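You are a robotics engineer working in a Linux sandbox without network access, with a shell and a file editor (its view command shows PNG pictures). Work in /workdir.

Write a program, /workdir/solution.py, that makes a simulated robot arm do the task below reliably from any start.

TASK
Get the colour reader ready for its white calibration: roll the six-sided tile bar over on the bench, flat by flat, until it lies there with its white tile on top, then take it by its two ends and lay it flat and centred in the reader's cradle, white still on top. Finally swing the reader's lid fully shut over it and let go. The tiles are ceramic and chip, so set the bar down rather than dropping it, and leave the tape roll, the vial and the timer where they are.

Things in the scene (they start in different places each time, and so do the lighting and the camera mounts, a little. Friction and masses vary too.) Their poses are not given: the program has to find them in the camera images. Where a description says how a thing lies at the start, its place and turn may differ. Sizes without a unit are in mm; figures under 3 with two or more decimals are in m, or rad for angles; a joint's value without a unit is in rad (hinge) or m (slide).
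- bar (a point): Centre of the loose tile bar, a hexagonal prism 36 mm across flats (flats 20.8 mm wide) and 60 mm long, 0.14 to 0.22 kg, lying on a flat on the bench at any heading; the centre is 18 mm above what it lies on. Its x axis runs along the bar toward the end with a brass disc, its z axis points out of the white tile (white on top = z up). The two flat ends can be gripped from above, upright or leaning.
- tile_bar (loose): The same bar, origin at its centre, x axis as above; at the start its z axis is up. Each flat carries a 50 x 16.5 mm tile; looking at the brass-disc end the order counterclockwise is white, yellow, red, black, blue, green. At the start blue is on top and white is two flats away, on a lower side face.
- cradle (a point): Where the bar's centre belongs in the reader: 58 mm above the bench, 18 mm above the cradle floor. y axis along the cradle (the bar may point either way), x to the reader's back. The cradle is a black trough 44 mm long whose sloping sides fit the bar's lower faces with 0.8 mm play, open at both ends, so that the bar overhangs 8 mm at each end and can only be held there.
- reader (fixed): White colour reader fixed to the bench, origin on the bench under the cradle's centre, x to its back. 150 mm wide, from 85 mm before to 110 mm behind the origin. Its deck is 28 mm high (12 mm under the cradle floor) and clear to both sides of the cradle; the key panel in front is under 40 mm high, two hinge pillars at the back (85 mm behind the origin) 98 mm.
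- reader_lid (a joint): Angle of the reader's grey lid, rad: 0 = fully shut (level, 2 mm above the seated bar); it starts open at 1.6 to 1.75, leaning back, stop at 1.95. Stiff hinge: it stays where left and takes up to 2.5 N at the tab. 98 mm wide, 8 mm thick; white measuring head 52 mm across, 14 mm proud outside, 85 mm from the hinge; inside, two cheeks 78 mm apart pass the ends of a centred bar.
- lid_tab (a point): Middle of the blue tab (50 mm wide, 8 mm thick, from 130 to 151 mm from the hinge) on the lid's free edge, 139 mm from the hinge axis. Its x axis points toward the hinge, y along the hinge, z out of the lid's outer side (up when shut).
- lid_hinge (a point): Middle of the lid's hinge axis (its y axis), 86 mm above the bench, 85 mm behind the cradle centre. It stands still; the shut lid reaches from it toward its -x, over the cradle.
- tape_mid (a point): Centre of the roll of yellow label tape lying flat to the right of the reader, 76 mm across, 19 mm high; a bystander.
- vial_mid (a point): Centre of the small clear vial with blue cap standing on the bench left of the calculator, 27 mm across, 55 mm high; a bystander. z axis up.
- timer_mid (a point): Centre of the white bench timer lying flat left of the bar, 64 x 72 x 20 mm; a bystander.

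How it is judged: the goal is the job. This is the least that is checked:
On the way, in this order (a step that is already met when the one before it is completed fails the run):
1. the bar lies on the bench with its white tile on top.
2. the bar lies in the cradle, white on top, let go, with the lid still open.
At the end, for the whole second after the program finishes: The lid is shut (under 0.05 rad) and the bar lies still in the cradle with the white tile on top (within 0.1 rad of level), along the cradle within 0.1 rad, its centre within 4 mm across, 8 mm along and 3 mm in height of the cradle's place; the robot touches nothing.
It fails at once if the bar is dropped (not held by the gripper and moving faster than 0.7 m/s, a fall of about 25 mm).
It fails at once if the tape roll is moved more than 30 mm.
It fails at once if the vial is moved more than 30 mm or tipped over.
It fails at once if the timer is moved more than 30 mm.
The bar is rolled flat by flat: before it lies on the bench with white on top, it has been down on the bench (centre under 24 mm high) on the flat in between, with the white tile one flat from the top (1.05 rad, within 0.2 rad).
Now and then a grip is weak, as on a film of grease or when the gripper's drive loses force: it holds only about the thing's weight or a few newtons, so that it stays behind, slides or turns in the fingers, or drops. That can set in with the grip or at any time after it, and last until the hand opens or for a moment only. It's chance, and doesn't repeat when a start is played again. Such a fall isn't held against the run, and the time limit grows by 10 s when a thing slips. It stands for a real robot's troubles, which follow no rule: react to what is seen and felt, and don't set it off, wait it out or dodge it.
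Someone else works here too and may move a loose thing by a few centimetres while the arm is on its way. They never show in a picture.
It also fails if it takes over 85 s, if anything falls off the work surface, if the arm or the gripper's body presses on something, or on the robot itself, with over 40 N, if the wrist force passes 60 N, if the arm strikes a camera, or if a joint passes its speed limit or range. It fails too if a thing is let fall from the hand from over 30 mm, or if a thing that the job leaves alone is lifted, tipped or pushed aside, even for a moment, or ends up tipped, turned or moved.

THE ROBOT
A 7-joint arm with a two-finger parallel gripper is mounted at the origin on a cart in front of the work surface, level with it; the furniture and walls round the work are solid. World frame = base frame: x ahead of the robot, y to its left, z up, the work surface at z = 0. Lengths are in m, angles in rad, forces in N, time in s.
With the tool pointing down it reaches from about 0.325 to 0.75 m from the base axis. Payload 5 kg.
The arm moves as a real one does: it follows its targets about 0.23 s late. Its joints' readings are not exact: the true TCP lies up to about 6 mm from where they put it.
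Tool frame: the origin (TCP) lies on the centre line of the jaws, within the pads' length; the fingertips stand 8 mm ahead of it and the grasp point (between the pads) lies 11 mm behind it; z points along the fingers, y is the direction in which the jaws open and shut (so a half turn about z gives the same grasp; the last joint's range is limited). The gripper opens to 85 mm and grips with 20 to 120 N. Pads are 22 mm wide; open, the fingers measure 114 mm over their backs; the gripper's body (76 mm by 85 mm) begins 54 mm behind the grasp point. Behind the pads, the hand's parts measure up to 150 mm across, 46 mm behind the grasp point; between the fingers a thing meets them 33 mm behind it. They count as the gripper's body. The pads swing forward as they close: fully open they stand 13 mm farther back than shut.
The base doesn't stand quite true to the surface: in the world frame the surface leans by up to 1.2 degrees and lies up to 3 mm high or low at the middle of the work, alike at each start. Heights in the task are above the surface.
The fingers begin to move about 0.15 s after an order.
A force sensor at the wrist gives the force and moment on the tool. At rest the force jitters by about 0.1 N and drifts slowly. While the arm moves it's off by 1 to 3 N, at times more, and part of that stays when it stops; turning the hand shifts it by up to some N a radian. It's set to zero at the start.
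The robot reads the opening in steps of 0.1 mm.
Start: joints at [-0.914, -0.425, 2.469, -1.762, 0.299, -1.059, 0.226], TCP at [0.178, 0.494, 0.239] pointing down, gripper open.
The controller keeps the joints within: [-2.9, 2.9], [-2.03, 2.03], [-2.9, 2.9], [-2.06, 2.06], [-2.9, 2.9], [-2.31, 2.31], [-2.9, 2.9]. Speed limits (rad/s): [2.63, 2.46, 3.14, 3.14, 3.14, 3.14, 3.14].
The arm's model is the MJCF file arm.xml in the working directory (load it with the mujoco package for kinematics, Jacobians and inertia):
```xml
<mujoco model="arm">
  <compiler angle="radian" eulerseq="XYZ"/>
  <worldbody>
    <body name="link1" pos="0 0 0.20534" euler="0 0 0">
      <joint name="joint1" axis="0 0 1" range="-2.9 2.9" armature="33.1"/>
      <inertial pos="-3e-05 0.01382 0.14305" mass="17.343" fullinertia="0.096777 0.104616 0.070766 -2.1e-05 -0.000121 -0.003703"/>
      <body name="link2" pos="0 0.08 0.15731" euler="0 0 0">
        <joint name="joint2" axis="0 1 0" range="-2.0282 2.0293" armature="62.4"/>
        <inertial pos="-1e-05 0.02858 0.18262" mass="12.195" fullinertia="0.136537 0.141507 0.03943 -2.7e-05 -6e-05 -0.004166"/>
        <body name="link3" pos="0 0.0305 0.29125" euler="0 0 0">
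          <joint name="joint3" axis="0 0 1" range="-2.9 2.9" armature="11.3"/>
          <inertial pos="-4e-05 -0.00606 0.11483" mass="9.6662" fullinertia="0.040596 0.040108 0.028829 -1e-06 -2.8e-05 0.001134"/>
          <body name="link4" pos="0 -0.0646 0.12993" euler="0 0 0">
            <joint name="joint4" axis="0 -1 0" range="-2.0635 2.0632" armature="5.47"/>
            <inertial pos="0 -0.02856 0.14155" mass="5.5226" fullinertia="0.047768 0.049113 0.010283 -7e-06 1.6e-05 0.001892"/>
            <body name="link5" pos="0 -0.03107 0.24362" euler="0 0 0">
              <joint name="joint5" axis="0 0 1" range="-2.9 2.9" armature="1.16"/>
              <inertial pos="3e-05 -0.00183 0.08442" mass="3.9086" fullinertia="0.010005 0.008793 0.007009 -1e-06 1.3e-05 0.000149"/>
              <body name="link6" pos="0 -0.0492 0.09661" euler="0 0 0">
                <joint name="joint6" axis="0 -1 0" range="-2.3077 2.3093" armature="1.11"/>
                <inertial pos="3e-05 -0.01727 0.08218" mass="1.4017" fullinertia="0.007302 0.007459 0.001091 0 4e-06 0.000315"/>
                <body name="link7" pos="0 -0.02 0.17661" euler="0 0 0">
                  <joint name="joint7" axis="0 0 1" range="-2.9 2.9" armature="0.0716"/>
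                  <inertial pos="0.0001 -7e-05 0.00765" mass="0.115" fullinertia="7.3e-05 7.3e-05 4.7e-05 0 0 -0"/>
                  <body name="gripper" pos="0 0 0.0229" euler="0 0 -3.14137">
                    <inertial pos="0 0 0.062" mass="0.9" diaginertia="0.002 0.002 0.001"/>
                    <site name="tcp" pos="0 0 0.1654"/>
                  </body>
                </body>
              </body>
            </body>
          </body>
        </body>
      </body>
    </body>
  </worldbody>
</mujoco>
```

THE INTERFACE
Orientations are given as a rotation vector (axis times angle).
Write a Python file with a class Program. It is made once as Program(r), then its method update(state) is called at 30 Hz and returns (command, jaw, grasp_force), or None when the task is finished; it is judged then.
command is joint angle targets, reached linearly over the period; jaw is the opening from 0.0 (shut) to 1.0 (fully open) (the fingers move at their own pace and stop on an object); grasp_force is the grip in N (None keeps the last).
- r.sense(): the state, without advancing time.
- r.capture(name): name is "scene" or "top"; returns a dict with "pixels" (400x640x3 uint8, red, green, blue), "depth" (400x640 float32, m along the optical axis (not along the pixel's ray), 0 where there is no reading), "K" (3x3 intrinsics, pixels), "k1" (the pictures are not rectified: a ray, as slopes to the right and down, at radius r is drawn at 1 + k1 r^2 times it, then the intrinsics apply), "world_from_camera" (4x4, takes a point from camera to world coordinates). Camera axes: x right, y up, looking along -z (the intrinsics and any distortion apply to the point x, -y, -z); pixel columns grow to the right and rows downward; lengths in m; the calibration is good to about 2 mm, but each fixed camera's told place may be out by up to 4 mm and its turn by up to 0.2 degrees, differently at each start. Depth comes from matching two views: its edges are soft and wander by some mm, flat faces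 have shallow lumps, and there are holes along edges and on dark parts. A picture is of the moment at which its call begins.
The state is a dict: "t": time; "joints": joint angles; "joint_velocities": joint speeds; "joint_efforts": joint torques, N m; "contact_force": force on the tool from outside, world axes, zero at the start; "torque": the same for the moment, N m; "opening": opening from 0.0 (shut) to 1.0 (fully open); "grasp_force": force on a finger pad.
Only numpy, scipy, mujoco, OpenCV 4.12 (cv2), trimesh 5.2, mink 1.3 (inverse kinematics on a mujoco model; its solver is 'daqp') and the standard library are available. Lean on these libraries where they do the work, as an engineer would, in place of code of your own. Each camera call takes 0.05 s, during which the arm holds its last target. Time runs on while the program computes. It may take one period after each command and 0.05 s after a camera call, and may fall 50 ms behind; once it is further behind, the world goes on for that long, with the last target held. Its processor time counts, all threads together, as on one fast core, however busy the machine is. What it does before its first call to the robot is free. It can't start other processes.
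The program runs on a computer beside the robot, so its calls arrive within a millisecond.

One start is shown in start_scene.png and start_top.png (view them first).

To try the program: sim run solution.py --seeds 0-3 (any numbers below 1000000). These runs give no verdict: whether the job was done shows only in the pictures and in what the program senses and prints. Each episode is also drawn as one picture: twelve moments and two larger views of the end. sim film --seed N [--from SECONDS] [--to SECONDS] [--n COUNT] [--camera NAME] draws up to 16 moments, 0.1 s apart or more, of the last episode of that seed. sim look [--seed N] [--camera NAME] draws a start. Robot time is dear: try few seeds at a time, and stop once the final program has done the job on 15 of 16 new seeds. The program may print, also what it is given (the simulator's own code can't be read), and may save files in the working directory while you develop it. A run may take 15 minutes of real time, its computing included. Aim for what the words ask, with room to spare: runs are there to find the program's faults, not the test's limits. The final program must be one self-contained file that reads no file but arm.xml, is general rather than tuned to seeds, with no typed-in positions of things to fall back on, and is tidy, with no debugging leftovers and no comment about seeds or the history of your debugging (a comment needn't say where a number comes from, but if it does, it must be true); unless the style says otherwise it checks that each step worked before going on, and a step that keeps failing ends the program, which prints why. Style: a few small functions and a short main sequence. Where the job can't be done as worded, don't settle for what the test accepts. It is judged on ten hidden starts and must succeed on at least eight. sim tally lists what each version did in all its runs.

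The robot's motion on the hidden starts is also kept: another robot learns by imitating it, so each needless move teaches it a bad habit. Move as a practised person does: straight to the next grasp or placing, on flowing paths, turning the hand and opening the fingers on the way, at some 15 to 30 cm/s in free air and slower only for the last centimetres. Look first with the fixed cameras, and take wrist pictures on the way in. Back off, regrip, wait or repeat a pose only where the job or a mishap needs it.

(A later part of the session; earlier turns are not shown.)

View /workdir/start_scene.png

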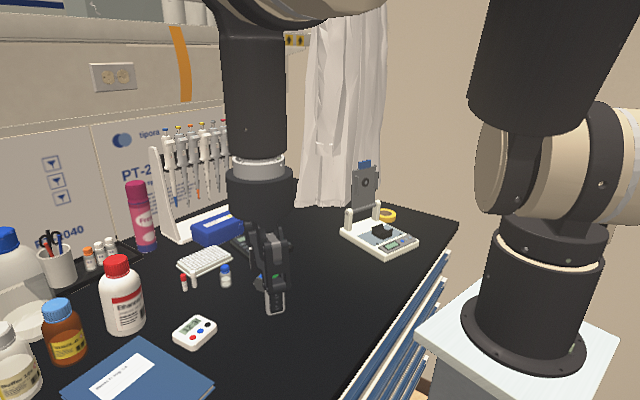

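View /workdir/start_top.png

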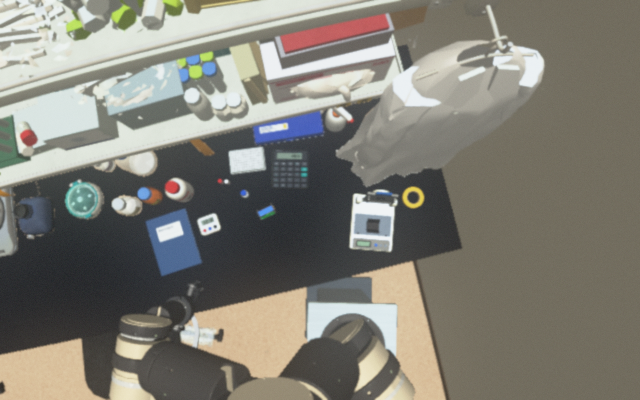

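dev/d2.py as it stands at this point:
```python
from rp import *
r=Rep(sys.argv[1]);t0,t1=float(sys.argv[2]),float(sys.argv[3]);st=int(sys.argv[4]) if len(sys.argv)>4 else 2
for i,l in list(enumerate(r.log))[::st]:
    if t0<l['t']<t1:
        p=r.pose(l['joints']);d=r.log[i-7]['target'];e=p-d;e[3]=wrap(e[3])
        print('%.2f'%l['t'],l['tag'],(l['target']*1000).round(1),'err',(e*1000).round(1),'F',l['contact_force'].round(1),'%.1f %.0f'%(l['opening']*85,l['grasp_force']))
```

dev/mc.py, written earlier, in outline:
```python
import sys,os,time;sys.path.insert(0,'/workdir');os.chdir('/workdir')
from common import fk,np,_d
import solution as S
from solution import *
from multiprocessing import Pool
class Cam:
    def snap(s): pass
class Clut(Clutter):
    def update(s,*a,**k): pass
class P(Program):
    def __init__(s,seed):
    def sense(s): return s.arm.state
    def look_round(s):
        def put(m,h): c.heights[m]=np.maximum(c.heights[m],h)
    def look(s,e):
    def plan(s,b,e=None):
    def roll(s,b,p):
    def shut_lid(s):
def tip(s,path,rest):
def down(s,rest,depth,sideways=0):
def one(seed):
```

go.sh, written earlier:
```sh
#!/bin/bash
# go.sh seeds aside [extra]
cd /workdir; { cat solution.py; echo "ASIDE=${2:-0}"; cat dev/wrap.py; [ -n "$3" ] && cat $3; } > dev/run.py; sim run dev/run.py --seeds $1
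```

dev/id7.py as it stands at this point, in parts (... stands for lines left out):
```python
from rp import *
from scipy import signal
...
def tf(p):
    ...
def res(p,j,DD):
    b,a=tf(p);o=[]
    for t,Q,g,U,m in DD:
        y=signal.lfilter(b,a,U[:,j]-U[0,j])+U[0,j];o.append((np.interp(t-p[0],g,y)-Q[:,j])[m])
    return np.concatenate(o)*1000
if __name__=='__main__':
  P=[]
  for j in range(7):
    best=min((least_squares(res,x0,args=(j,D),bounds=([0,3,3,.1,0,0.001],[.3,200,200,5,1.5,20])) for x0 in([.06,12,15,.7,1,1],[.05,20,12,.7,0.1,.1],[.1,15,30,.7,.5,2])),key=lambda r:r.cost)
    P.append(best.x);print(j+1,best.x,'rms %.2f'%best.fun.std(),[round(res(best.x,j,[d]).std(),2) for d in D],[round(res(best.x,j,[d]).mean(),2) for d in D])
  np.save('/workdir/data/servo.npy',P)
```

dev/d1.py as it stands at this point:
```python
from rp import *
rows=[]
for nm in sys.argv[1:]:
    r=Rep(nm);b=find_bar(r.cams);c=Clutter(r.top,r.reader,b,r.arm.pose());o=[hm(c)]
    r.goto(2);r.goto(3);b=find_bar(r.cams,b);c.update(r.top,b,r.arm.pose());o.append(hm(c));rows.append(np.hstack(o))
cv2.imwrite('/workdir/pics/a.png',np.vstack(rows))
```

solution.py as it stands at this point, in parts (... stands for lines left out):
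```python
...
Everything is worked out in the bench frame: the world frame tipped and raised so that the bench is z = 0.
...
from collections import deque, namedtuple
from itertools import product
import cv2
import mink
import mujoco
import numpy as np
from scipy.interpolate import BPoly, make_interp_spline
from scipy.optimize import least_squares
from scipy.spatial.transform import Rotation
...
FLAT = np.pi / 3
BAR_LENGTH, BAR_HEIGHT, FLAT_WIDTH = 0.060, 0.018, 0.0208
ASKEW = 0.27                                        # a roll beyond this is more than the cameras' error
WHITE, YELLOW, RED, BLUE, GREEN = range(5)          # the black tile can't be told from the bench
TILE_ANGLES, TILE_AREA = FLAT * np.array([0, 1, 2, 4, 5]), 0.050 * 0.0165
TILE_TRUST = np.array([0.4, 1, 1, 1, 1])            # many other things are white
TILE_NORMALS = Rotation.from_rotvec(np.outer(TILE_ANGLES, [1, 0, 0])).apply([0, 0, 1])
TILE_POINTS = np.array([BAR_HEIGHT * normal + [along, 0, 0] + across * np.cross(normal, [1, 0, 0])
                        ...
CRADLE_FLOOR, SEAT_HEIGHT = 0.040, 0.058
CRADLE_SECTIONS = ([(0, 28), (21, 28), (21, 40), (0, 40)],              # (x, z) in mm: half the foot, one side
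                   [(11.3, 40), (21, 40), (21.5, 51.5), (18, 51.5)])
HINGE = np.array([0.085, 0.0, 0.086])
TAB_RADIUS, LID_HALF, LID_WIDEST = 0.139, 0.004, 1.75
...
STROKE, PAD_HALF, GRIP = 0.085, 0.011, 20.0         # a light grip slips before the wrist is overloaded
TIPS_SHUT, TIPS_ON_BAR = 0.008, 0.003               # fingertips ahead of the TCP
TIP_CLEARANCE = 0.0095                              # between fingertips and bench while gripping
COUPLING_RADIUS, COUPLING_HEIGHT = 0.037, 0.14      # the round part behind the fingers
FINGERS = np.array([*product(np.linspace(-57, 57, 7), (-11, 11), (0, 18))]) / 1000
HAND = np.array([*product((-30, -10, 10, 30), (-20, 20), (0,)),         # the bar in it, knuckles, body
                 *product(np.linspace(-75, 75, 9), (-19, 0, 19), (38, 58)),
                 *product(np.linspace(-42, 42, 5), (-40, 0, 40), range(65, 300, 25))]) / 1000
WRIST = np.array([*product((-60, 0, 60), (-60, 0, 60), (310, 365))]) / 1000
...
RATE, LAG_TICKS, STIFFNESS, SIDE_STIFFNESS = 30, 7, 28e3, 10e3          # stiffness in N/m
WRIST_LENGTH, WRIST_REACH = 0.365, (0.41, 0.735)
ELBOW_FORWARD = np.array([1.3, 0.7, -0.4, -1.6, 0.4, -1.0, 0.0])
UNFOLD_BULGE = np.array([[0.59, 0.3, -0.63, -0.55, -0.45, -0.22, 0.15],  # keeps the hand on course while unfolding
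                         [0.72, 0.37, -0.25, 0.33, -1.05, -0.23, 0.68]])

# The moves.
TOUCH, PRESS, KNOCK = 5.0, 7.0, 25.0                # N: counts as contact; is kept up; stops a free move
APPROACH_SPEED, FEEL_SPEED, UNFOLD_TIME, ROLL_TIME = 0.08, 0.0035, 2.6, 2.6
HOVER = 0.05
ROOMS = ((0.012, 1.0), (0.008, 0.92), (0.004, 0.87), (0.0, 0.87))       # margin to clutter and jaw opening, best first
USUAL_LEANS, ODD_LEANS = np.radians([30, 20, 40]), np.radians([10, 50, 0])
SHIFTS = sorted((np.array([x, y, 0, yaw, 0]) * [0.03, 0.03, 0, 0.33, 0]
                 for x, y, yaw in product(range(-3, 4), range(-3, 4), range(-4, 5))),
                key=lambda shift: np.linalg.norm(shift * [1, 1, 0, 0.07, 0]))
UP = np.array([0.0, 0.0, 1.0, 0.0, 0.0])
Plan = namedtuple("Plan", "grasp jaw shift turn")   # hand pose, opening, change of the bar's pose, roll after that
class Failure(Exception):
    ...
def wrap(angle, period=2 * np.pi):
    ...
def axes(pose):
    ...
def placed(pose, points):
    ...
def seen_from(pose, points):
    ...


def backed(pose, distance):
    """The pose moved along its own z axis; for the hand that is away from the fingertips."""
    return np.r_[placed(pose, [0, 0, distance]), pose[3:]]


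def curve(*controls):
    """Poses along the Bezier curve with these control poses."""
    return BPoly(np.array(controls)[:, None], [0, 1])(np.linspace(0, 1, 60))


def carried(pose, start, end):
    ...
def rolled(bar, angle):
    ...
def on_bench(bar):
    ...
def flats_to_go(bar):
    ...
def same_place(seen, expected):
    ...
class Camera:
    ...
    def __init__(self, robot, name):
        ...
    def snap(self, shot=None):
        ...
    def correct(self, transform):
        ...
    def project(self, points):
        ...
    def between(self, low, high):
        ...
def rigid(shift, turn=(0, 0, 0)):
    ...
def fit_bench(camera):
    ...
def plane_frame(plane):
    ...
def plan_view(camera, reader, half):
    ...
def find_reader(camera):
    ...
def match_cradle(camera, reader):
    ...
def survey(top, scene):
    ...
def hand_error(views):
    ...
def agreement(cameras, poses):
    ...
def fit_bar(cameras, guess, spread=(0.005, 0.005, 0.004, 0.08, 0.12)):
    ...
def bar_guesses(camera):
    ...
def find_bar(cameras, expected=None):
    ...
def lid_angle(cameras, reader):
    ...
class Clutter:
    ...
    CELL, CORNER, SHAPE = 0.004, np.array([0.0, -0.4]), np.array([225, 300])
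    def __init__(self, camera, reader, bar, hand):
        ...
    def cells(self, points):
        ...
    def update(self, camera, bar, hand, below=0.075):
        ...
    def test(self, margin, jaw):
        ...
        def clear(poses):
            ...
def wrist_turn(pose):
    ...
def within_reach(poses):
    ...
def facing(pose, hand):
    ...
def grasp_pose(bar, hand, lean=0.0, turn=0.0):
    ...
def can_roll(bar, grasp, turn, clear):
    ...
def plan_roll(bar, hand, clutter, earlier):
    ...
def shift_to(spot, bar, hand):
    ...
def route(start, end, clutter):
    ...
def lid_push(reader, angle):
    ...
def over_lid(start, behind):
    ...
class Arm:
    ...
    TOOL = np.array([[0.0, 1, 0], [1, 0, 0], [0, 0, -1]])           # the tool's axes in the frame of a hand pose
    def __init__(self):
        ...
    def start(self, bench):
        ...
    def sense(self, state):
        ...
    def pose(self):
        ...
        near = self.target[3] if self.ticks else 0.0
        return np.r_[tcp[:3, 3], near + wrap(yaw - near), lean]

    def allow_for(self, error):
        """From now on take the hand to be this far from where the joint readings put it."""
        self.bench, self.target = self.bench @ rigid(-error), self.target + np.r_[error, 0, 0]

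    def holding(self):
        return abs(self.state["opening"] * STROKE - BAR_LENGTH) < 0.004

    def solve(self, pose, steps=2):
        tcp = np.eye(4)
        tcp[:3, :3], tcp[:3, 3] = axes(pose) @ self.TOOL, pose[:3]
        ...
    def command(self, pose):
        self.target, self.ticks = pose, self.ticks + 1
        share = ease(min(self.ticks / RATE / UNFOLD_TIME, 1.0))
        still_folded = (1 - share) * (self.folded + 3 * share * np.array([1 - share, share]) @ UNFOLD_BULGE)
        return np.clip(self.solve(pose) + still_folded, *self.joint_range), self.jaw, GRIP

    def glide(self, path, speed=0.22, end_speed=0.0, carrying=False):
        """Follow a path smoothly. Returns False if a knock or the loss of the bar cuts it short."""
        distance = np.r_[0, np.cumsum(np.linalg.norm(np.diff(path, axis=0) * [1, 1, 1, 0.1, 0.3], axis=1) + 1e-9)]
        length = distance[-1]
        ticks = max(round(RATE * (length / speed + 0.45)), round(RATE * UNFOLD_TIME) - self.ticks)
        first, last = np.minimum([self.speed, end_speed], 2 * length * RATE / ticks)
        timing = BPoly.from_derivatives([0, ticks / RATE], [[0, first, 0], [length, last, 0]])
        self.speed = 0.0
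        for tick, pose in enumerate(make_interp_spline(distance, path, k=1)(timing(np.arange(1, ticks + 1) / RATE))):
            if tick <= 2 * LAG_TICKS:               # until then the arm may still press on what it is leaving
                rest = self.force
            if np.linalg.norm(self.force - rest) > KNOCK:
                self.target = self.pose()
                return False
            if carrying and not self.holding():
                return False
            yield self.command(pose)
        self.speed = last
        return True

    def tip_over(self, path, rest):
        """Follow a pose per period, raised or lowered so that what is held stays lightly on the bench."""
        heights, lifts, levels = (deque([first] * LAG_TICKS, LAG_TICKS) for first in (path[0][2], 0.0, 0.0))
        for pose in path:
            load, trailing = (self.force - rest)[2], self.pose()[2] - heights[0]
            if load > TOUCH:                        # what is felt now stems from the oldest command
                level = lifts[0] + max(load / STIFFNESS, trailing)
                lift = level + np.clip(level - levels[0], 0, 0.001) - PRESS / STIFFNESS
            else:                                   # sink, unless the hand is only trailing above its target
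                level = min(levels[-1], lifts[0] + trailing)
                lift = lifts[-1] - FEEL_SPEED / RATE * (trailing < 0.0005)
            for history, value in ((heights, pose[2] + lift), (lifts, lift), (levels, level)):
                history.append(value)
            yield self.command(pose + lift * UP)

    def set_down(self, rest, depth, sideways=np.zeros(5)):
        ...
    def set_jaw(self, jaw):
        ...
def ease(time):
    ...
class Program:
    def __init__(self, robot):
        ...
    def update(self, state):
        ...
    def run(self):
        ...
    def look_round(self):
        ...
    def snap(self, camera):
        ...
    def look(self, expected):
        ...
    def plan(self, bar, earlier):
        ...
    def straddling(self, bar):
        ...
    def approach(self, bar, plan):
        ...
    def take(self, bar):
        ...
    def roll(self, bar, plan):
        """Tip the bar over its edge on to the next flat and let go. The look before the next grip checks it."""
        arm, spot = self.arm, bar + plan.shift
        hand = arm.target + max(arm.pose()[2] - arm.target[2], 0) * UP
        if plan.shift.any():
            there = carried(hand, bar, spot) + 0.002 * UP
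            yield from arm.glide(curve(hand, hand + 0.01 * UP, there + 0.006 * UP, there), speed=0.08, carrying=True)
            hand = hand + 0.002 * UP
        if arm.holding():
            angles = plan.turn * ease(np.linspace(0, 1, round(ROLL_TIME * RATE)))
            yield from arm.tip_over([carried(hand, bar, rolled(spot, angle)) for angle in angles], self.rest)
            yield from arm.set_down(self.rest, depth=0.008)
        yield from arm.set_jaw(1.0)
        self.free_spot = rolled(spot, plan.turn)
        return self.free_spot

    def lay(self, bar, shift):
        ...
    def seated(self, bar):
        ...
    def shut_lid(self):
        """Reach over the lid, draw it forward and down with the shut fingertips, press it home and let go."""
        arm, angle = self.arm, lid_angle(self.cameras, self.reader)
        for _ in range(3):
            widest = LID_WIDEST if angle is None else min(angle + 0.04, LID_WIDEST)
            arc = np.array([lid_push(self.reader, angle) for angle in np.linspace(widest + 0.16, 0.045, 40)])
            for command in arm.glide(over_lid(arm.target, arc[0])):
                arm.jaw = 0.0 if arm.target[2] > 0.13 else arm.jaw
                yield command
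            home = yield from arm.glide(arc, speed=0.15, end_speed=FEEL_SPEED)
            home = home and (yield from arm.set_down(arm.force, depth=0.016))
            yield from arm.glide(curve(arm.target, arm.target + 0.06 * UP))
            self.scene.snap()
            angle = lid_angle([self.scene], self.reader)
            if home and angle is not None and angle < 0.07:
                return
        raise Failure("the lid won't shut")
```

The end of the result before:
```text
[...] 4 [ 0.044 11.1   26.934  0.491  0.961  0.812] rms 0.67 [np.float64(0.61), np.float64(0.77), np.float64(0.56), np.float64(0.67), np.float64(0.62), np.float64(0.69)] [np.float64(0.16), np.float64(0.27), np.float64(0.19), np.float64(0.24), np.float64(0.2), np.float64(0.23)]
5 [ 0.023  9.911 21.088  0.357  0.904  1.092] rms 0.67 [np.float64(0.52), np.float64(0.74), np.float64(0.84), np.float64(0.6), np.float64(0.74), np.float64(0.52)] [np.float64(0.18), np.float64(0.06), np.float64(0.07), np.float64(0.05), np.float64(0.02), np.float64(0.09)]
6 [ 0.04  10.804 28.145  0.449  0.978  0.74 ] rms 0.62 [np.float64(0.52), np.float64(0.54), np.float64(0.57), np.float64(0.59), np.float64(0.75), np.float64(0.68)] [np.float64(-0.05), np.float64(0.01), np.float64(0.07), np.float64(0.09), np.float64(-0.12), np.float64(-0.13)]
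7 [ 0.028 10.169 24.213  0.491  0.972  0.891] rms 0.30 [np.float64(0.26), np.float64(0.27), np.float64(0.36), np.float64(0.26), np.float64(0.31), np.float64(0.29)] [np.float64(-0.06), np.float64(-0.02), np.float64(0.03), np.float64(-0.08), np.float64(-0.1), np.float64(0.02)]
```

```bash
cd /workdir/dev && cat > id8.py <<'E'
from id7 import *
P=np.load('/workdir/data/servo.npy');rows=[];j=1
for t,Q,g,U,m in D[:5]:
    b,a=tf(P[6]);y=signal.lfilter(b,a,U[:,j]-U[0,j])+U[0,j];Y=np.interp(t-P[6][0],g,y);E=Q[:,j]-Y;V=np.gradient(Y,t);A=np.gradient(V,t)
    img=np.full((210,1500,3),255,np.uint8);x=(t-3)/19*1500
    for k in range(-5,6): cv2.line(img,(0,105+k*20),(1500,105+k*20),(225,225,225) if k else (120,120,120))
    for s in range(4,22): xx=int((s-3)/19*1500);cv2.putText(img,str(s),(xx,208),0,.35,(0,0,0))
    for y,col in((E*1e4,(0,0,255)),(V*150,(255,0,0)),(-A*60,(0,180,180)),(~m*-90.,(0,150,0))): cv2.polylines(img,[np.c_[x,105-y].astype(np.int32)],False,col,1,cv2.LINE_AA)
    rows.append(img)
cv2.imwrite('/workdir/pics/a.png',np.vstack(rows))
E
python id8.py
```

View /workdir/pics/a.png

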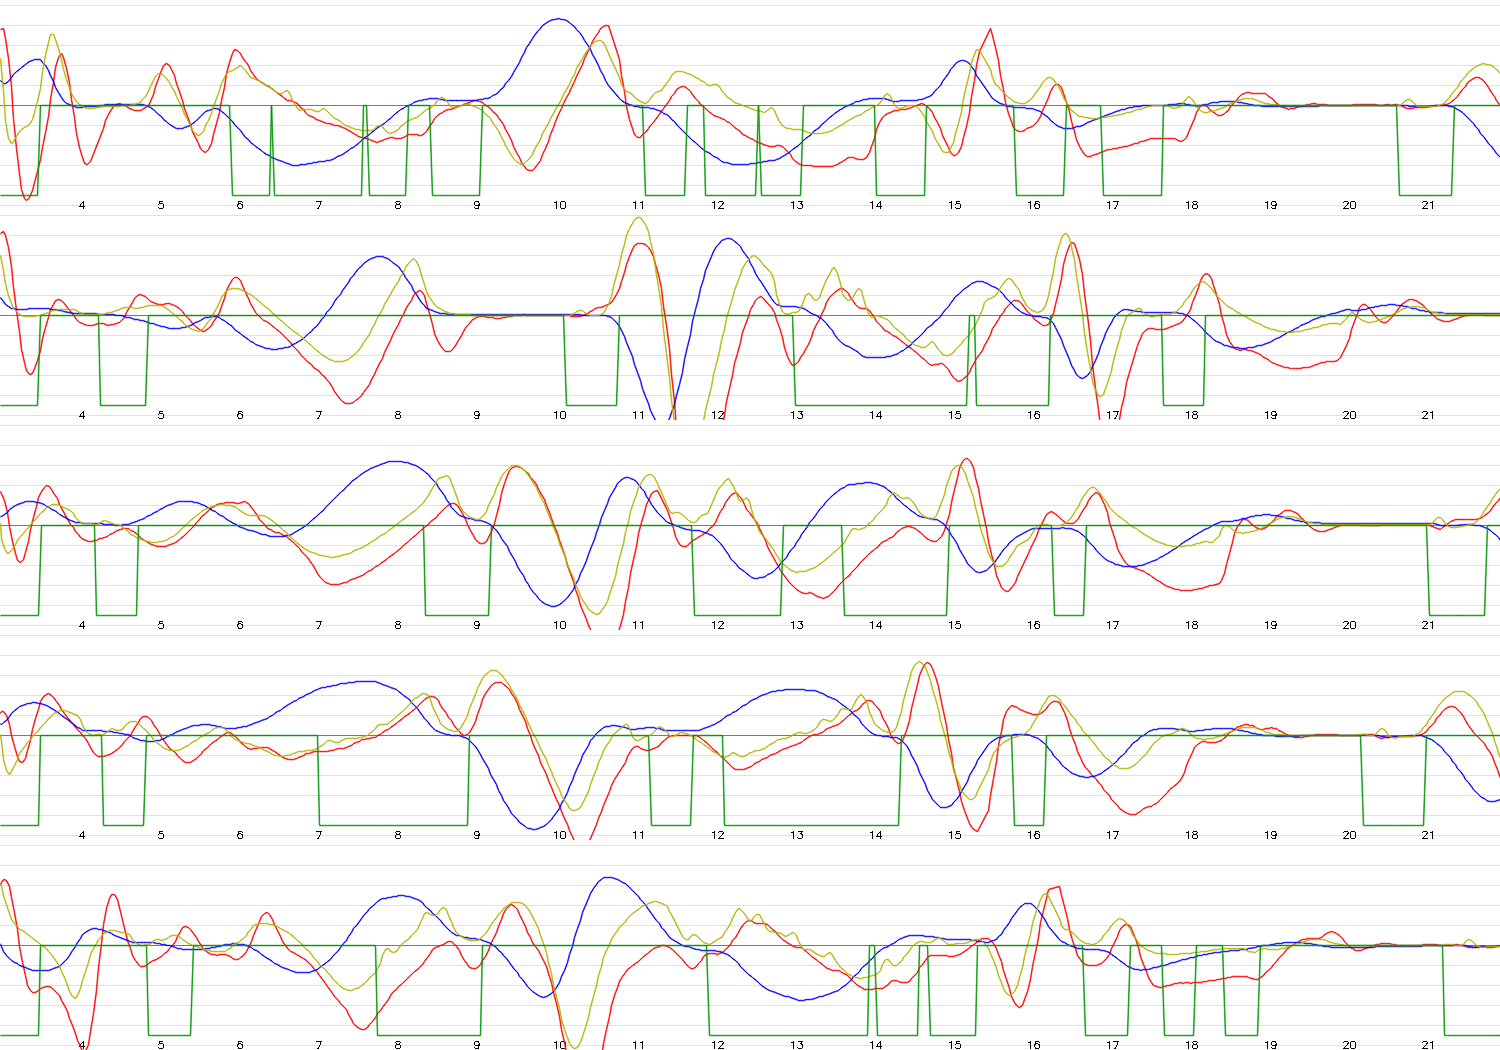

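```bash
cd /workdir/dev && cat > id9.py <<'E'
from id7 import *
P=np.load('/workdir/data/servo.npy');b,a=tf(P[6]);m_=mujoco.MjModel.from_xml_path('arm.xml');m_.opt.gravity[:]=0;d_=mujoco.MjData(m_)
S=[]
for t,Q,g,U,m in D:
    y=signal.lfilter(b,a,U-U[0],axis=0)+U[0];v=np.gradient(y,dt,axis=0);ac=np.gradient(v,dt,axis=0);f=lambda z:np.array([np.interp(t-P[6][0],g,c) for c in z.T]).T
    Y,V,A=f(y),f(v),f(ac);T=[]
    for q,qd,qdd in zip(Y,V,A):
        d_.qpos[:]=q;d_.qvel[:]=qd;d_.qacc[:]=qdd;mujoco.mj_inverse(m_,d_);T.append(d_.qfrc_inverse-m_.dof_armature*qdd)
    S.append([z[m] for z in(Q-Y,V,A,np.array(T))])
E,V,A,T=[np.vstack(z) for z in zip(*S)]
for j in (1,3):
    base=np.c_[V[:,j],A[:,j],np.tanh(V[:,j]/.01)];y=E[:,j]*1000
    def fit(n,X): X=np.c_[base,X];c=np.linalg.lstsq(X,y,rcond=None)[0];print(j+1,n,'%.2f'%np.sqrt(np.mean((y-X@c)**2)),c)
    fit('base',base[:,:0]);fit('rne',T[:,j]);fit('v1^2',V[:,0]**2);fit('|v|',abs(V));fit('A',A)
    for s in (.05,.15,.3): fit('tanh|v1| %g'%s,np.tanh(abs(V[:,0])/s));fit('tanh|v| %g'%s,np.tanh(np.linalg.norm(V,axis=1)/s));fit('tanh v1 %g'%s,np.tanh(V[:,0]/s))
E
OMP_NUM_THREADS=1 python id9.py
```

```text
2 base 2.35 [-1.087 -6.965  0.23 ]
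2 rne 2.34 [-1.207 -8.149  0.257  0.32 ]
2 v1^2 2.10 [-1.926 -5.523  0.251 -6.939]
2 |v| 1.83 [-2.1   -5.836  0.251 -3.49  -2.411  7.104  1.005 -0.69  -1.936 -1.599]
2 A 2.34 [-0.757 -3.62   0.186  0.603 -3.62   0.569  0.637  0.053  0.273 -0.084]
2 tanh|v1| 0.05 1.93 [-2.339 -6.535  0.3   -1.93 ]
2 tanh|v| 0.05 1.95 [-3.142 -6.741  0.556 -1.487]
2 tanh v1 0.05 2.33 [-1.142 -6.899  0.24   0.383]
2 tanh|v1| 0.15 1.90 [-2.013 -6.259  0.221 -2.496]
2 tanh|v| 0.15 1.92 [-2.886 -6.621  0.436 -1.712]
2 tanh v1 0.15 2.31 [-1.354 -6.869  0.229  0.715]
2 tanh|v1| 0.3 1.90 [-1.872 -6.021  0.198 -3.045]
2 tanh|v| 0.3 1.88 [-2.912 -6.459  0.384 -2.019]
2 tanh v1 0.3 2.31 [-1.461 -6.873  0.221  0.921]
4 base 0.69 [ 0.009 -1.107 -0.211]
4 rne 0.68 [ 0.024 -1.177 -0.218  0.215]
4 v1^2 0.62 [-0.039 -0.85  -0.22  -1.813]
4 |v| 0.56 [-0.149 -0.933 -0.251 -2.132 -0.385  0.992 -1.673  0.005  1.242  0.482]
4 A 0.67 [ 0.125 -0.726 -0.212 -0.258 -0.019  0.396 -0.726 -0.225 -0.166  0.176]
4 tanh|v1| 0.05 0.61 [ 0.037 -1.022 -0.288 -0.465]
4 tanh|v| 0.05 0.62 [ 0.081 -1.083 -0.296 -0.331]
4 tanh v1 0.05 0.68 [ 0.155 -1.094 -0.257  0.181]
4 tanh|v1| 0.15 0.60 [-0.005 -0.962 -0.269 -0.629]
4 tanh|v| 0.15 0.62 [ 0.061 -1.075 -0.294 -0.391]
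4 tanh v1 0.15 0.67 [ 0.214 -1.084 -0.261  0.309]
4 tanh|v1| 0.3 0.59 [-0.025 -0.916 -0.256 -0.777]
4 tanh|v| 0.3 0.61 [ 0.031 -1.062 -0.278 -0.445]
4 tanh v1 0.3 0.66 [ 0.245 -1.082 -0.259  0.409]
```

```bash
cd /workdir && python - <<'E'
s=open('solution.py').read()
def rep(a,b):
    global s
    assert s.count(a)==1,a
    s=s.replace(a,b)
rep("= 0.08, 0.0035, 2.6, 2.6","= 0.08, 0.0035, 2.6, 3.0")
rep("""        self.target, self.ticks = pose, self.ticks + 1
""","""        self.elbow_task.gain = min(8 * travel(pose - self.target), 0.03)    # the elbow rests when the hand does
        self.target, self.ticks = pose, self.ticks + 1
""")
rep("np.linalg.norm(np.diff(path, axis=0) * [1, 1, 1, 0.1, 0.3], axis=1) + 1e-9","travel(np.diff(path, axis=0)) + 1e-9")
rep('''def curve(*controls):''','''def travel(change):
    """Length of a change of hand pose, with the turns counted by how far they swing the fingers and the wrist."""
    return np.linalg.norm(change * [1, 1, 1, 0.1, 0.3], axis=-1)


def curve(*controls):''')
rep('''    def holding(self):''','''    def keep_height(self):
        """A moving hand may ride above its target and drop when it stops; raise the target to the hand."""
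        self.target = self.target + max(self.pose()[2] - self.target[2], 0) * UP

    def holding(self):''')
rep("""        hand = arm.target + max(arm.pose()[2] - arm.target[2], 0) * UP
        if plan.shift.any():
            there = carried(hand, bar, spot) + 0.002 * UP
            yield from arm.glide(curve(hand, hand + 0.01 * UP, there + 0.006 * UP, there), speed=0.08, carrying=True)
            hand = hand + 0.002 * UP
        if arm.holding():
""","""        arm.keep_height()
        hand = arm.target + 0.001 * UP
        if plan.shift.any():
            there = carried(hand, bar, spot)
            yield from arm.glide(curve(hand, hand + 0.01 * UP, there + 0.006 * UP, there), speed=0.08, carrying=True)
        if arm.holding():
""")
rep("""            yield from arm.set_down(self.rest, depth=0.008)""","""            arm.keep_height()
            yield from arm.set_down(self.rest, depth=0.008)""")
rep("""            else:                                   # sink, unless the hand is only trailing above its target
                level = min(levels[-1], lifts[0] + trailing)
                lift = lifts[-1] - FEEL_SPEED / RATE * (trailing < 0.0005)""","""            else:                                   # sink, more slowly if the hand is riding above its target
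                level = min(levels[-1], lifts[0] + trailing)
                lift = lifts[-1] - FEEL_SPEED / RATE * (1 if trailing < 0.0005 else 0.5)""")
rep("widest + 0.16, 0.045, 40","widest + 0.16, 0.032, 40")
open('solution.py','w').write(s)
E
cd dev; OMP_NUM_THREADS=1 python mc.py 120; python d2.py 67725 4.3 6.6 2
```

```text
[]
T [23.73 24.07 25.28 25.88 26.54 26.97]
v [1.68 1.71 1.79 1.85 1.96 2.14]
vj [2. 2. 2. 2. 6. 6.]
vt [ 0.77  0.8   0.8   0.87  9.17 10.2 ]
acc [ 4.08  4.09  4.23  6.21 11.8  36.75]
err [0.   0.   0.01 0.03 0.06 0.08]
q7 [0.76 1.02 2.06 2.2  2.4  2.72]
q4 [1.85 1.87 1.93 1.97 2.03 2.04]
q6 [0.   0.17 0.57 0.63 0.72 0.77]
q3 [-0.78 -0.74 -0.6  -0.56 -0.52 -0.49]
q3x [-0.27 -0.26 -0.21 -0.19 -0.15  0.3 ]
shift [ 0.    0.    0.   30.   30.62 67.08]
turn [-0.99 -0.66  0.    0.33  0.66  0.99]
lean [ 0. 10. 30. 30. 40. 50.]
shift2 [0.   0.   0.   0.   0.   0.33]
tp [0.   0.   0.01 0.02 0.06 0.14]
cl [14.59 18.41 26.77 26.77 26.77 26.77]
lidc [12.41 12.41 12.41 12.41 12.41 12.41]
shelf [ 26.18  39.7   71.82  88.97 109.75 135.36]
shelfl [ 21.67  29.76  77.62 105.27 133.56 157.42]
tsh [ 1.53  1.83 19.15 20.24 21.44 22.73]
moved 0.5666666666666667
{'seed': 32.0, 'done': 1.0, 'T': 24.23, 'v': 1.71, 'vj': 2.0, 'vt': 0.8, 'acc': 36.75, 'err': 0.06, 'q7': 1.7, 'q4': 1.96, 'q6': 0.56, 'q3': -0.57, 'q3x': -0.24, 'shift': 0.0, 'turn': 0.0, 'lean': 40.0, 'shift2': 0.0, 'tp': 0.01, 'cl': 22.36, 'lidc': 12.41, 'shelf': 93.79, 'shelfl': 124.07, 'tsh': 1.53}
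{'seed': 69.0, 'done': 1.0, 'T': 25.7, 'v': 1.76, 'vj': 2.0, 'vt': 0.8, 'acc': 26.54, 'err': 0.01, 'q7': 1.07, 'q4': 1.88, 'q6': 0.24, 'q3': -0.68, 'q3x': -0.25, 'shift': 0.0, 'turn': -0.66, 'lean': 30.0, 'shift2': 0.0, 'tp': 0.01, 'cl': 24.23, 'lidc': 12.41, 'shelf': 43.88, 'shelfl': 79.42, 'tsh': 1.67}
4.31 take [ 415.9  304.6   18.9 -435.5 -698.1] err [0.4 0.7 1.1 0.1 1.8] F [-0.   0.2 -0. ] 85.0 0
4.38 take [ 415.9  304.6   18.9 -435.5 -698.1] err [ 0.3  0.4  0.7 -0.1  0.6] F [-0.2  0.4 -0.2] 85.0 0
4.44 take [ 415.9  304.6   18.9 -435.5 -698.1] err [ 0.2  0.1  0.2 -0.2 -0.1] F [-0.1  0.3 -0.8] 83.6 0
4.51 take [ 415.9  304.6   18.9 -435.5 -698.1] err [ 0.1 -0.  -0.  -0.3 -0.2] F [-0.3  0.3 -0.5] 75.1 0
4.58 take [ 415.9  304.6   18.9 -435.5 -698.1] err [ 0.1 -0.  -0.  -0.3 -0. ] F [-0.1  0.4 -0.4] 66.0 0
4.64 roll [ 415.9  304.6   19.1 -435.5 -698.1] err [ 0.2 -0.   0.2 -0.1  0.1] F [0.8 0.8 0.1] 59.2 22
4.71 roll [ 415.9  304.6   19.5 -435.2 -698.1] err [ 0.2  0.   0.2 -0.1  0.4] F [ 0.6 -0.2  1. ] 59.2 22
4.78 roll [ 415.9  304.6   20.6 -432.4 -698.1] err [ 0.1  0.   0.2 -0.1  0.2] F [0.6 0.5 1. ] 59.2 22
4.84 roll [ 415.9  304.6   22.5 -419.2 -698.1] err [ 0.1 -0.1  0.2 -0.   0.1] F [ 0.3  0.2 -0.4] 59.2 22
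4.91 roll [ 415.9  304.6   24.2 -390.6 -698.1] err [-0.  -0.  -0.   0.7  0. ] F [ 0.1  0.5 -2. ] 59.2 22
4.97 roll [ 415.8  304.6   25.4 -350.  -698.1] err [-0.2 -0.4 -0.7  3.1 -0.8] F [-0.1 -0.3 -2.4] 59.2 22
5.04 roll [ 415.8  304.6   26.  -302.3 -698.1] err [-0.4 -1.2 -2.   5.8 -1.8] F [-0.  -0.4 -2.9] 59.2 22
5.11 roll [ 415.8  304.6   26.  -252.1 -698.1] err [ 0.  -2.1 -2.8  4.8 -2.8] F [ 0.4 -0.  -2.1] 59.2 22
5.17 roll [ 415.7  304.6   25.6 -204.1 -698.1] err [ 0.3 -2.3 -2.9 -0.5 -2.3] F [-0.1  0.  -2.6] 59.2 22
5.24 roll [ 415.7  304.6   24.8 -162.6 -698.1] err [ 0.4 -1.6 -2.3 -6.9 -0.9] F [ 0.6  0.1 -2.5] 59.2 22
5.31 roll [ 415.7  304.6   23.7 -131.  -698.1] err [  0.2  -0.7  -1.5 -12.8   0.7] F [ 0.7 -0.2 -3.8] 59.2 22
5.38 roll [ 415.7  304.6   22.5 -112.1 -698.1] err [ -0.    0.4  -0.6 -17.4   2. ] F [ 0.3  0.4 -2.7] 59.2 22
5.44 roll [ 415.7  304.6   21.5 -106.  -698.1] err [ -0.5   1.4   0.2 -20.3   2.9] F [ 0.3  0.6 -2.8] 59.2 22
5.51 roll [ 415.7  304.6   21.1 -105.5 -698.1] err [ -0.9   2.3   1.  -21.3   3.5] F [-0.6  0.7 -2.1] 59.2 22
5.58 roll.feel [ 415.7  304.6   21.1 -105.5 -698.1] err [ -1.3   3.    1.8 -19.9   3.8] F [ 0.   0.9 -2.1] 59.2 22
5.64 roll.feel [ 415.7  304.6   21.1 -105.5 -696. ] err [ -1.4   3.2   2.2 -15.1   3.6] F [-0.4  1.1 -2.3] 59.2 22
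5.71 roll.feel [ 415.6  304.5   21.2 -105.5 -689.9] err [-0.9  2.4  1.9 -8.7  2.5] F [ 0.2  0.  -2.7] 59.2 22
5.78 roll.feel [ 415.6  304.3   21.3 -105.5 -680. ] err [-0.2  0.8  1.  -5.3  1.1] F [ 0.5  0.6 -2.5] 59.2 22
5.84 roll.feel [ 415.6  304.    21.2 -105.5 -666.6] err [ 0.1 -0.5 -0.2 -3.6  0.5] F [ 0.1  0.9 -2.9] 59.2 22
5.91 roll.feel [ 415.5  303.6   21.1 -105.5 -649.7] err [ 0.  -1.6 -1.5 -2.4 -1.4] F [-0.3  1.  -3. ] 59.2 22
5.97 roll.feel [ 415.5  303.2   22.1 -105.5 -629.8] err [ 0.3 -2.6 -1.9 -1.5 -4.4] F [-0.6  3.8  7.8] 59.2 23
6.04 roll.feel [ 415.4  302.7   22.  -105.5 -606.9] err [ 0.3 -2.8 -1.8 -1.8 -5.2] F [-0.8  0.7  5.9] 59.2 23
6.11 roll.feel [ 415.4  302.1   22.  -105.5 -581.3] err [ 0.4 -2.5 -1.5 -1.8 -5.3] F [-0.  -0.4  1.7] 59.2 22
6.17 roll.feel [ 415.3  301.5   22.  -105.5 -553.2] err [ 0.4 -2.  -1.9 -1.6 -5.1] F [ 0.1  0.5 -1.8] 59.2 22
6.24 roll.feel [ 415.3  300.8   22.  -105.5 -522.9] err [ 0.5 -1.5 -2.  -1.3 -5.4] F [ 0.2  0.8 -2.6] 59.2 22
6.31 roll.feel [ 415.2  300.1   21.9 -105.5 -490.5] err [ 0.5 -1.2 -1.4 -0.9 -6.3] F [-0.   0.7 -1.7] 59.2 22
6.38 roll.feel [ 415.1  299.3   21.9 -105.5 -456.3] err [ 0.5 -1.2 -1.2 -0.7 -7.7] F [0.1 0.6 0.1] 59.2 22
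6.44 roll.feel [ 415.   298.5   21.9 -105.5 -420.6] err [ 0.5 -1.  -1.   0.1 -9.2] F [ 0.4 -0.6  1.7] 59.2 22
6.51 roll.feel [ 414.9  297.6   21.8 -105.5 -383.4] err [  0.4  -0.7  -0.7   1.2 -10.4] F [2.1 0.  4.5] 59.2 22
6.58 roll.feel [ 414.8  296.7   23.5 -105.5 -345.1] err [  0.3  -0.4  -0.4   2.  -11.4] F [ 0.9 -0.7  6.7] 59.2 23
```

```bash
cd /workdir && python - <<'E'
s=open('solution.py').read()
def rep(a,b):
    global s
    assert s.count(a)==1,a
    s=s.replace(a,b)
rep("hand = arm.target + 0.001 * UP","hand = arm.target + (0.002 if plan.shift.any() else 0.001) * UP")
rep("there + 0.006 * UP, there), speed=0.08,","there + 0.006 * UP, there), speed=0.06,")
open('solution.py','w').write(s)
E
cd dev; cat > mc1.py <<'E'
from mc import *
np.set_printoptions(precision=3,suppress=True,linewidth=170)
for seed in map(int,sys.argv[1:]):
    p=P(seed);p.lid=False;S.lid_angle=lambda c,r:0.
    st={'joints':q0,'contact_force':np.zeros(3),'opening':1.,'grasp_force':0};Q=[q0];T=[np.zeros(5)];op=1
    while (c:=p.update(st)) is not None and not p.lid:
        op=float(np.clip(op+(.053 if c[1] else -.053),60/85,1));st=dict(st,joints=c[0],opening=op,grasp_force=22*(op<.71));Q.append(c[0].copy());T.append(p.arm.target)
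    Q=np.array(Q);i=np.abs(np.diff(Q,2,axis=0)).max(1).argmax();print(seed,i/30)
    for k in range(i-2,i+6): print((Q[k+1]-Q[k])*30,T[k+1])
E
python mc1.py 32 69
```

```text
32 2.566666666666667
[-0.144  0.557 -0.178  0.99   0.138 -0.556 -0.218] [ 0.423  0.376  0.061 -0.177 -0.69 ]
[-0.13   0.48  -0.145  0.817  0.089 -0.446 -0.15 ] [ 0.424  0.375  0.059 -0.176 -0.695]
[-0.03   0.129 -0.094  0.015  0.052  0.03  -0.067] [ 0.425  0.373  0.057 -0.176 -0.698]
[ 0.138 -0.417 -0.061 -1.21   0.068  0.758 -0.01 ] [ 0.424  0.372  0.055 -0.176 -0.698]
[ 0.144 -0.414 -0.099 -1.211  0.1    0.778 -0.016] [ 0.424  0.37   0.053 -0.176 -0.698]
[ 0.116 -0.319 -0.109 -0.999  0.105  0.662 -0.019] [ 0.424  0.368  0.051 -0.176 -0.698]
[ 0.099 -0.259 -0.109 -0.865  0.104  0.589 -0.022] [ 0.423  0.367  0.049 -0.176 -0.698]
[ 0.089 -0.221 -0.107 -0.78   0.101  0.543 -0.024] [ 0.423  0.365  0.047 -0.176 -0.698]
69 2.566666666666667
[-0.209  0.499 -0.109  0.941  0.313 -0.528  0.078] [ 0.49   0.307  0.065 -1.147 -0.516]
[-0.182  0.443 -0.072  0.797  0.232 -0.436  0.105] [ 0.491  0.306  0.063 -1.151 -0.521]
[-0.062  0.175 -0.074  0.137  0.124 -0.036  0.006] [ 0.491  0.305  0.061 -1.153 -0.524]
[ 0.109 -0.202 -0.124 -0.748  0.046  0.493 -0.184] [ 0.49   0.304  0.059 -1.153 -0.524]
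[ 0.108 -0.19  -0.124 -0.72   0.051  0.482 -0.178] [ 0.488  0.304  0.056 -1.153 -0.524]
[ 0.103 -0.166 -0.121 -0.668  0.056  0.455 -0.167] [ 0.487  0.303  0.054 -1.153 -0.524]
[ 0.1   -0.147 -0.118 -0.627  0.059  0.434 -0.158] [ 0.486  0.303  0.051 -1.153 -0.524]
[ 0.097 -0.131 -0.114 -0.594  0.061  0.417 -0.151] [ 0.485  0.302  0.049 -1.153 -0.524]
```

```bash
cd /workdir && dev/go.sh 9-11 0 | grep -v drawn
```

```text
seed 9: ran (30.71 s, 0.17 s of it while the program computed)
  peaks (forces smoothed over 0.04 s; joint_speed as a share of its limit): {'wrist_N': 29.52, 'joint_speed': 0.55}; upsets: ['tile_bar was moved 22 mm at 1.9 s']
  printed:
    held [483, -6, 98, 1752, -4] seen-exp ([5, 1, -2, 56, -28], array([49., 74., 70.]))
    log 67725
      0.1 reader [485, -15, 131] bar [435, 314, 18, 2708, 2094] z0 -1
      2.9   look [414, 304, 18, 2690, 2094] diff [-20, -10, 0, -18, 0] [183. 228. 218.]
      2.9   hand error [-4, 7, 0]
      4.3   look [416, 303, 18, 2710, 2094] diff [1, -1, 0, 21, 0] [130. 166. 157.]
      4.7 roll shift [0, 0, 0, 330, 0] lean -40 jaw 1.0
      8.7   tip_over None 3.0s maxF 31 touch 0.81 shift [0.  0.  0.7]
      8.8   set_down True 0.1s maxF 18 touch 1.00 shift [0.  0.  0.3]
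     11.0   look [419, 280, 18, 2994, 1047] diff [7, -3, 0, -25, 0] [ 69. 128. 121.]
     11.4 roll shift [0, 0, 0, 0, 0] lean -40 jaw 1.0
     14.4   tip_over None 3.0s maxF 13 touch 0.35 shift [0.  0.  1.3]
     15.3   set_down True 0.9s maxF 19 touch 0.19 shift [ 0.   0.  -1.9]
     16.6   look [414, 261, 18, 3008, 0] diff [4, -2, 0, -11, 0] [111. 126. 125.]
     17.0 lay
     21.9   set_down True 2.0s maxF 21 touch 0.08 shift [-0.2 -0.  -5.7]
     22.2   look [485, -14, 58, 1735, -48] diff [0, 2, 0, 33, -48] [52. 73. 71.]
     22.2   laid (along, across, z) [-2, 0, 0]
     22.2 lid 1.5587531661557446
     28.6   set_down True 2.0s maxF 18 touch 0.08 shift [ 0.   0.  -5.8]
     29.4 DONE lid 0.013164097797571297
seed 10: ran (31.27 s, 0.13 s of it while the program computed)
  peaks (forces smoothed over 0.04 s; joint_speed as a share of its limit): {'wrist_N': 27.88, 'joint_speed': 0.56}
  printed:
    held [468, -26, 96, 1501, -2] seen-exp ([4, -3, -1, 38, -18], array([ 66., 106., 103.]))
    log 49520
      0.1 reader [469, -35, -171] bar [445, 196, 18, 2111, 2094] z0 -2
      2.9   look [446, 196, 18, 2140, 2094] diff [0, 0, 0, 29, 0] [ 91. 158. 147.]
      2.9   hand error [-3, 11, 0]
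      3.9   look [445, 196, 18, 2137, 2094] diff [-1, 1, 0, -3, 0] [ 90. 158. 142.]
      4.3 roll shift [0, 0, 0, 990, 0] lean -30 jaw 1.0
      9.5   tip_over None 3.0s maxF 29 touch 0.41 shift [0. 0. 3.]
     10.0   set_down True 0.6s maxF 19 touch 0.33 shift [ 0.   0.  -0.8]
     12.2   look [448, 158, 18, 3124, 1047] diff [2, -17, 0, -6, 0] [ 44. 136. 119.]
     12.8   look [449, 158, 18, 3152, 1047] diff [2, 0, 0, 28, 0] [ 62. 156. 129.]
     13.2 roll shift [0, 0, 0, 0, 0] lean -30 jaw 1.0
     16.2   tip_over None 3.0s maxF 19 touch 0.26 shift [ 0.   0.  -3.9]
     16.4   set_down True 0.2s maxF 18 touch 0.67 shift [0.  0.  0.4]
     17.9   look [452, 134, 18, 3119, 0] diff [4, -3, 0, -4, 0] [ 95. 129. 126.]
     18.3 lay
     22.6   set_down True 1.6s maxF 28 touch 0.42 shift [-1.6  0.3 -4.3]
     22.8   look [470, -35, 59, 1459, -90] diff [1, 0, 1, 60, -90] [48. 87. 78.]
     22.8   laid (along, across, z) [0, 1, 1]
     22.8 lid None
     29.2   set_down True 1.7s maxF 18 touch 0.10 shift [ 0.   0.  -4.8]
     29.9 DONE lid 0.018341524644819647
seed 11: ran (30.4 s, 0.13 s of it while the program computed)
  peaks (forces smoothed over 0.04 s; joint_speed as a share of its limit): {'wrist_N': 28.35, 'joint_speed': 0.65}
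  printed:
    held [487, -55, 97, 4472, 3] seen-exp ([5, -2, -1, 12, -62], array([ 59., 121., 106.]))
    log 48739
      0.1 reader [489, -65, -228] bar [402, 366, 18, 4207, 2094] z0 -2
      2.8   look [402, 365, 18, 4214, 2094] diff [1, -1, 0, 7, 0] [ 77. 119. 110.]
      2.8   hand error [-7, 6, 0]
      3.9   look [402, 364, 18, 4202, 2094] diff [0, -1, 0, -11, 0] [52. 95. 83.]
      4.3 roll shift [-30, 0, 0, 0, 0] lean 30 jaw 1.0
      8.3   tip_over None 3.0s maxF 20 touch 0.22 shift [0.  0.  1.3]
      9.0   set_down True 0.7s maxF 18 touch 0.19 shift [ 0.   0.  -1.2]
     11.1   look [393, 349, 18, 4232, 1047] diff [3, -6, 0, 19, 0] [ 56. 111. 102.]
     11.5 roll shift [0, 0, 0, 0, 0] lean 30 jaw 1.0
     14.5   tip_over None 3.0s maxF 15 touch 0.38 shift [0.  0.  2.8]
     14.7   set_down True 0.1s maxF 31 touch 0.80 shift [0.  0.  0.7]
     16.1   look [411, 342, 18, 4241, 0] diff [2, -4, 0, 28, 0] [206. 228. 228.]
     16.5 lay
     21.6   set_down True 1.7s maxF 32 touch 0.49 shift [-2.1  0.5 -4.3]
     21.9   look [489, -67, 57, 4541, 32] diff [0, -2, -1, 57, 32] [49. 89. 82.]
     21.9   laid (along, across, z) [2, 1, -1]
     21.9 lid 1.6840675330913624
     28.2   set_down True 1.7s maxF 17 touch 0.10 shift [ 0.   0.  -4.9]
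     29.0 DONE lid 0.02593916631845221
3 run
```

```bash
cd /workdir/dev && python d2.py 49520 3.9 12.9 5 | cut -c1-150; cd ..; sim film --seed 10 --from 4 --to 12.4 --n 12 --camera top
```

```text
4.10 take [  445.5   195.6    17.6 -1001.6  -523.6] err [ 0.4  0.2  0.6 -0.   0.5] F [0.2 0.9 0. ] 85.0 0
4.27 take [  445.5   195.6    17.6 -1001.6  -523.6] err [ 0.3  0.2  0.4 -0.1  0.8] F [0.3 0.7 0.2] 66.0 0
4.43 roll [  445.5   195.6    20.3 -1001.2  -523.6] err [ 0.3  0.1  0.5 -0.1  0.7] F [-0.   1.1  6.7] 59.3 20
4.60 roll [ 445.5  195.6   21.8 -989.3 -523.6] err [ 0.2 -0.  -1.6  0.1  0.6] F [ 0.4  0.2 -1.6] 59.3 21
4.77 roll [ 445.5  195.6   23.7 -941.  -523.6] err [-0.1  0.1 -0.7  1.9  0.3] F [-0.7  1.1 -1.3] 59.4 11
4.93 roll [ 445.5  195.6   25.  -855.3 -523.6] err [-0.1 -0.6 -0.2  0.8 -0.7] F [ 0.   0.8 -0.8] 59.4 11
5.10 roll [ 445.6  195.6   25.9 -737.7 -523.6] err [-0.1 -0.4 -0.4 -3.2 -0.1] F [-0.5 -0.1 -1.3] 59.4 10
5.27 roll [ 445.6  195.6   26.1 -598.3 -523.6] err [-0.3 -0.2 -0.5 -9.1 -0. ] F [-0.3 -0.1 -0.9] 59.4 10
5.43 roll [ 445.6  195.6   25.9 -450.4 -523.6] err [ -0.4  -0.1  -0.6 -15.    0.2] F [ 0.   0.1 -1.7] 59.4 11
5.60 roll [ 445.7  195.6   25.2 -308.4 -523.6] err [ -0.5   0.1  -0.5 -19.5   0.4] F [-0.7 -0.1  0.4] 59.4 12
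5.77 roll [ 445.7  195.6   24.2 -185.7 -523.6] err [ -0.5   0.5  -0.1 -21.7   0.6] F [-0.7 -0.4  1. ] 59.4 12
5.93 roll [ 445.7  195.5   23.   -92.9 -523.6] err [ -0.5   1.    0.3 -21.5   0.9] F [-0.1 -0.5  1.7] 59.4 12
6.10 roll [ 445.7  195.5   21.7  -35.7 -523.6] err [ -0.5   1.4   0.6 -18.9   0.9] F [-1.2 -1.5  1.4] 59.4 12
6.27 roll [ 445.7  195.5   20.5  -13.2 -523.6] err [ -0.6   1.6   0.8 -14.5   0.9] F [-0.6 -1.6  1.1] 59.4 13
6.43 roll [ 445.7  195.5   20.1  -11.6 -523.6] err [ -0.3   0.8   0.5 -10.6   0.5] F [-0.8 -0.9  1.8] 59.4 13
6.60 roll.feel [ 445.7  195.4   19.7  -11.6 -517.4] err [ 0.1 -0.2  0.2 -4.9 -0. ] F [-0.5 -1.   1.7] 59.4 11
6.77 roll.feel [ 445.7  194.9   19.4  -11.6 -493.6] err [ 0.2 -0.7 -0.4 -0.5 -0. ] F [-0.4 -1.   1.4] 59.6 11
6.93 roll.feel [ 445.7  194.1   19.2  -11.6 -454. ] err [-0.1 -0.4 -0.5  2.1 -2.3] F [ 0.3 -1.3  0.6] 59.6 11
7.10 roll.feel [ 445.7  193.    19.   -11.6 -400.8] err [-0.2  0.1 -0.1  1.2 -2.2] F [-0.7 -1.  -0.7] 59.6 11
7.27 roll.feel [ 445.7  191.6   18.9  -11.6 -336.2] err [ 0.1  0.2  0.3  0.4 -3.1] F [-0.2 -1.4  0.2] 59.6 11
7.43 roll.feel [ 445.6  190.    18.7  -11.6 -262.5] err [ 0.1  0.3  0.2  0.4 -5. ] F [-0.4 -0.9 -0.3] 59.6 11
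7.60 roll.feel [ 445.6  188.2   18.4  -11.6 -181.9] err [-0.   0.5  0.3  0.8 -6.5] F [-0.4 -0.5  0.2] 59.6 12
7.77 roll.feel [445.6 186.3  18.  -11.6 -96.6] err [-0.1  0.8  0.4  1.1 -7.5] F [-0.1 -0.8  0. ] 59.6 12
7.93 roll.feel [445.6 184.3  18.7 -11.6  -8.8] err [-0.1  1.   0.7  1.4 -8.3] F [-3.6  1.9 19.5] 59.3 24
8.10 roll.feel [445.6 182.4  19.6 -11.6  79.2] err [ 0.1  1.   1.8  1.4 -9. ] F [-5.7  2.4 24.9] 59.3 25
8.27 roll.feel [445.5 180.5  20.4 -11.6 165.1] err [ 0.   1.1  1.4  1.1 -9.4] F [-1.   0.8  3.3] 59.3 22
8.43 roll.feel [445.5 178.7  19.7 -11.6 246.9] err [  0.1   0.6   0.9   0.5 -10.4] F [-0.3 -0.4 -1.6] 59.3 22
8.60 roll.feel [445.5 177.1  18.8 -11.6 322.1] err [  1.1  -0.    1.6  -0.8 -11.5] F [-0.5 -0.4 -1.1] 59.3 22
8.77 roll.feel [445.5 175.7  21.2 -11.6 388.7] err [  1.1  -0.3   2.2  -2.1 -11.3] F [-4.7  1.8 19.3] 59.3 25
8.93 roll.feel [445.5 174.6  20.7 -11.6 444.4] err [  1.2  -1.4   1.   -3.3 -12.9] F [-0.5 -0.3 -2.1] 59.3 22
9.10 roll.feel [445.5 173.8  19.9 -11.6 486.9] err [  0.6  -1.8   1.3  -3.8 -12.6] F [-0.1 -0.6 -2.1] 59.3 22
9.27 roll.feel [445.5 173.3  21.6 -11.6 514.1] err [  0.5  -1.1   1.2  -3.5 -10.1] F [-1.7 -5.6 23.8] 59.3 25
9.43 roll.feel [445.5 173.1  21.8 -11.6 523.6] err [ 0.5 -1.3  2.  -4.4 -8.2] F [-0.4  0.7  4.7] 59.3 23
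9.60 roll.down [445.5 173.1  21.2 -11.6 523.6] err [ 0.4 -1.1  0.2 -3.2 -6.6] F [-0.2  0.1 -2.4] 59.3 22
9.77 roll.down [445.5 173.1  20.7 -11.6 523.6] err [ 0.2  0.   0.3 -0.2 -1.9] F [-0.3  0.  -2. ] 59.3 22
9.93 roll.down [445.5 173.1  21.  -11.6 523.6] err [ 0.1  0.5  0.5  0.7 -0.1] F [-0.9 -2.   9. ] 59.3 23
10.10 roll [445.5 173.1  21.  -11.6 523.6] err [0.1 0.4 1.  0.4 0.7] F [-2.1 -1.2 13.4] 59.3 24
10.27 take [445.5 173.1  21.  -11.6 523.5] err [0.1 0.2 0.3 0.1 0.6] F [-0.6  0.   0.1] 69.8 0
10.43 take [445.5 173.1  21.  -11.6 512.7] err [ 0.1 -0.1  0.1 -0.2  0.2] F [-0.3 -0.  -0. ] 85.0 0
10.60 take [445.5 173.2  20.8 -11.6 465.8] err [ 0.1 -0.3 -0.1 -3.  -0.9] F [-0.1  0.  -0.3] 85.0 0
10.77 take [445.5 173.3  20.5 -11.6 372.1] err [-0.1 -1.9 -1.  -5.5 -2.6] F [-0.4 -0.8  0.6] 85.0 0
10.93 take [445.5 173.5  20.1 -11.6 235.4] err [-0.2 -2.5 -1.  -6.1  1.2] F [-0.3  0.  -0.4] 85.0 0
11.10 take [445.5 173.8  19.5 -11.6  69.9] err [-0.3 -2.4 -0.2 -5.8  9.4] F [-0.3 -0.1  0.7] 85.0 0
11.27 take [ 445.5  174.1   19.   -11.6 -104.4] err [-0.4 -0.5  1.4 -2.7 21. ] F [-0.  -0.8  0.3] 85.0 0
11.43 take [ 445.5  174.3   18.4  -11.6 -265.6] err [-1.   2.   1.   3.  30.2] F [-0.5 -0.6  0.3] 85.0 0
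11.60 take [ 445.5  174.5   18.   -11.6 -394.5] err [-2.4  3.2 -0.9  7.8 32.3] F [ 0.2 -1.1  0.7] 85.0 0
11.77 take [ 445.5  174.7   17.8  -11.6 -478.8] err [-2.7  2.9 -2.3  9.2 28.7] F [-0.1 -0.7 -0. ] 85.0 0
11.93 take [ 445.5  174.7   17.6  -11.6 -517.1] err [-2.2  2.1 -2.6  8.4 22.3] F [-0.2 -1.2 -0.3] 85.0 0
12.10 take [ 445.5  174.7   17.6  -11.6 -523.6] err [-0.9  1.1 -1.6  6.3 14.2] F [ 0.3 -1.3  0.2] 85.0 0
12.37 take [ 445.9  171.7   17.6  -12.7 -523.6] err [0.3 0.8 0.7 0.9 4.5] F [ 0.4 -1.5  0.5] 85.0 0
12.53 take [ 447.1  162.5   17.6  -16.1 -523.6] err [0.6 0.5 0.9 0.8 2.2] F [-0.3 -1.4  0.1] 85.0 0
12.70 take [ 447.7  157.9   17.6  -17.8 -523.6] err [-0.2  0.7 -0.   0.3 -0.1] F [ 0.3 -1.6  0.1] 85.0 0
picture: /workdir/pics/part_1_10.png
```

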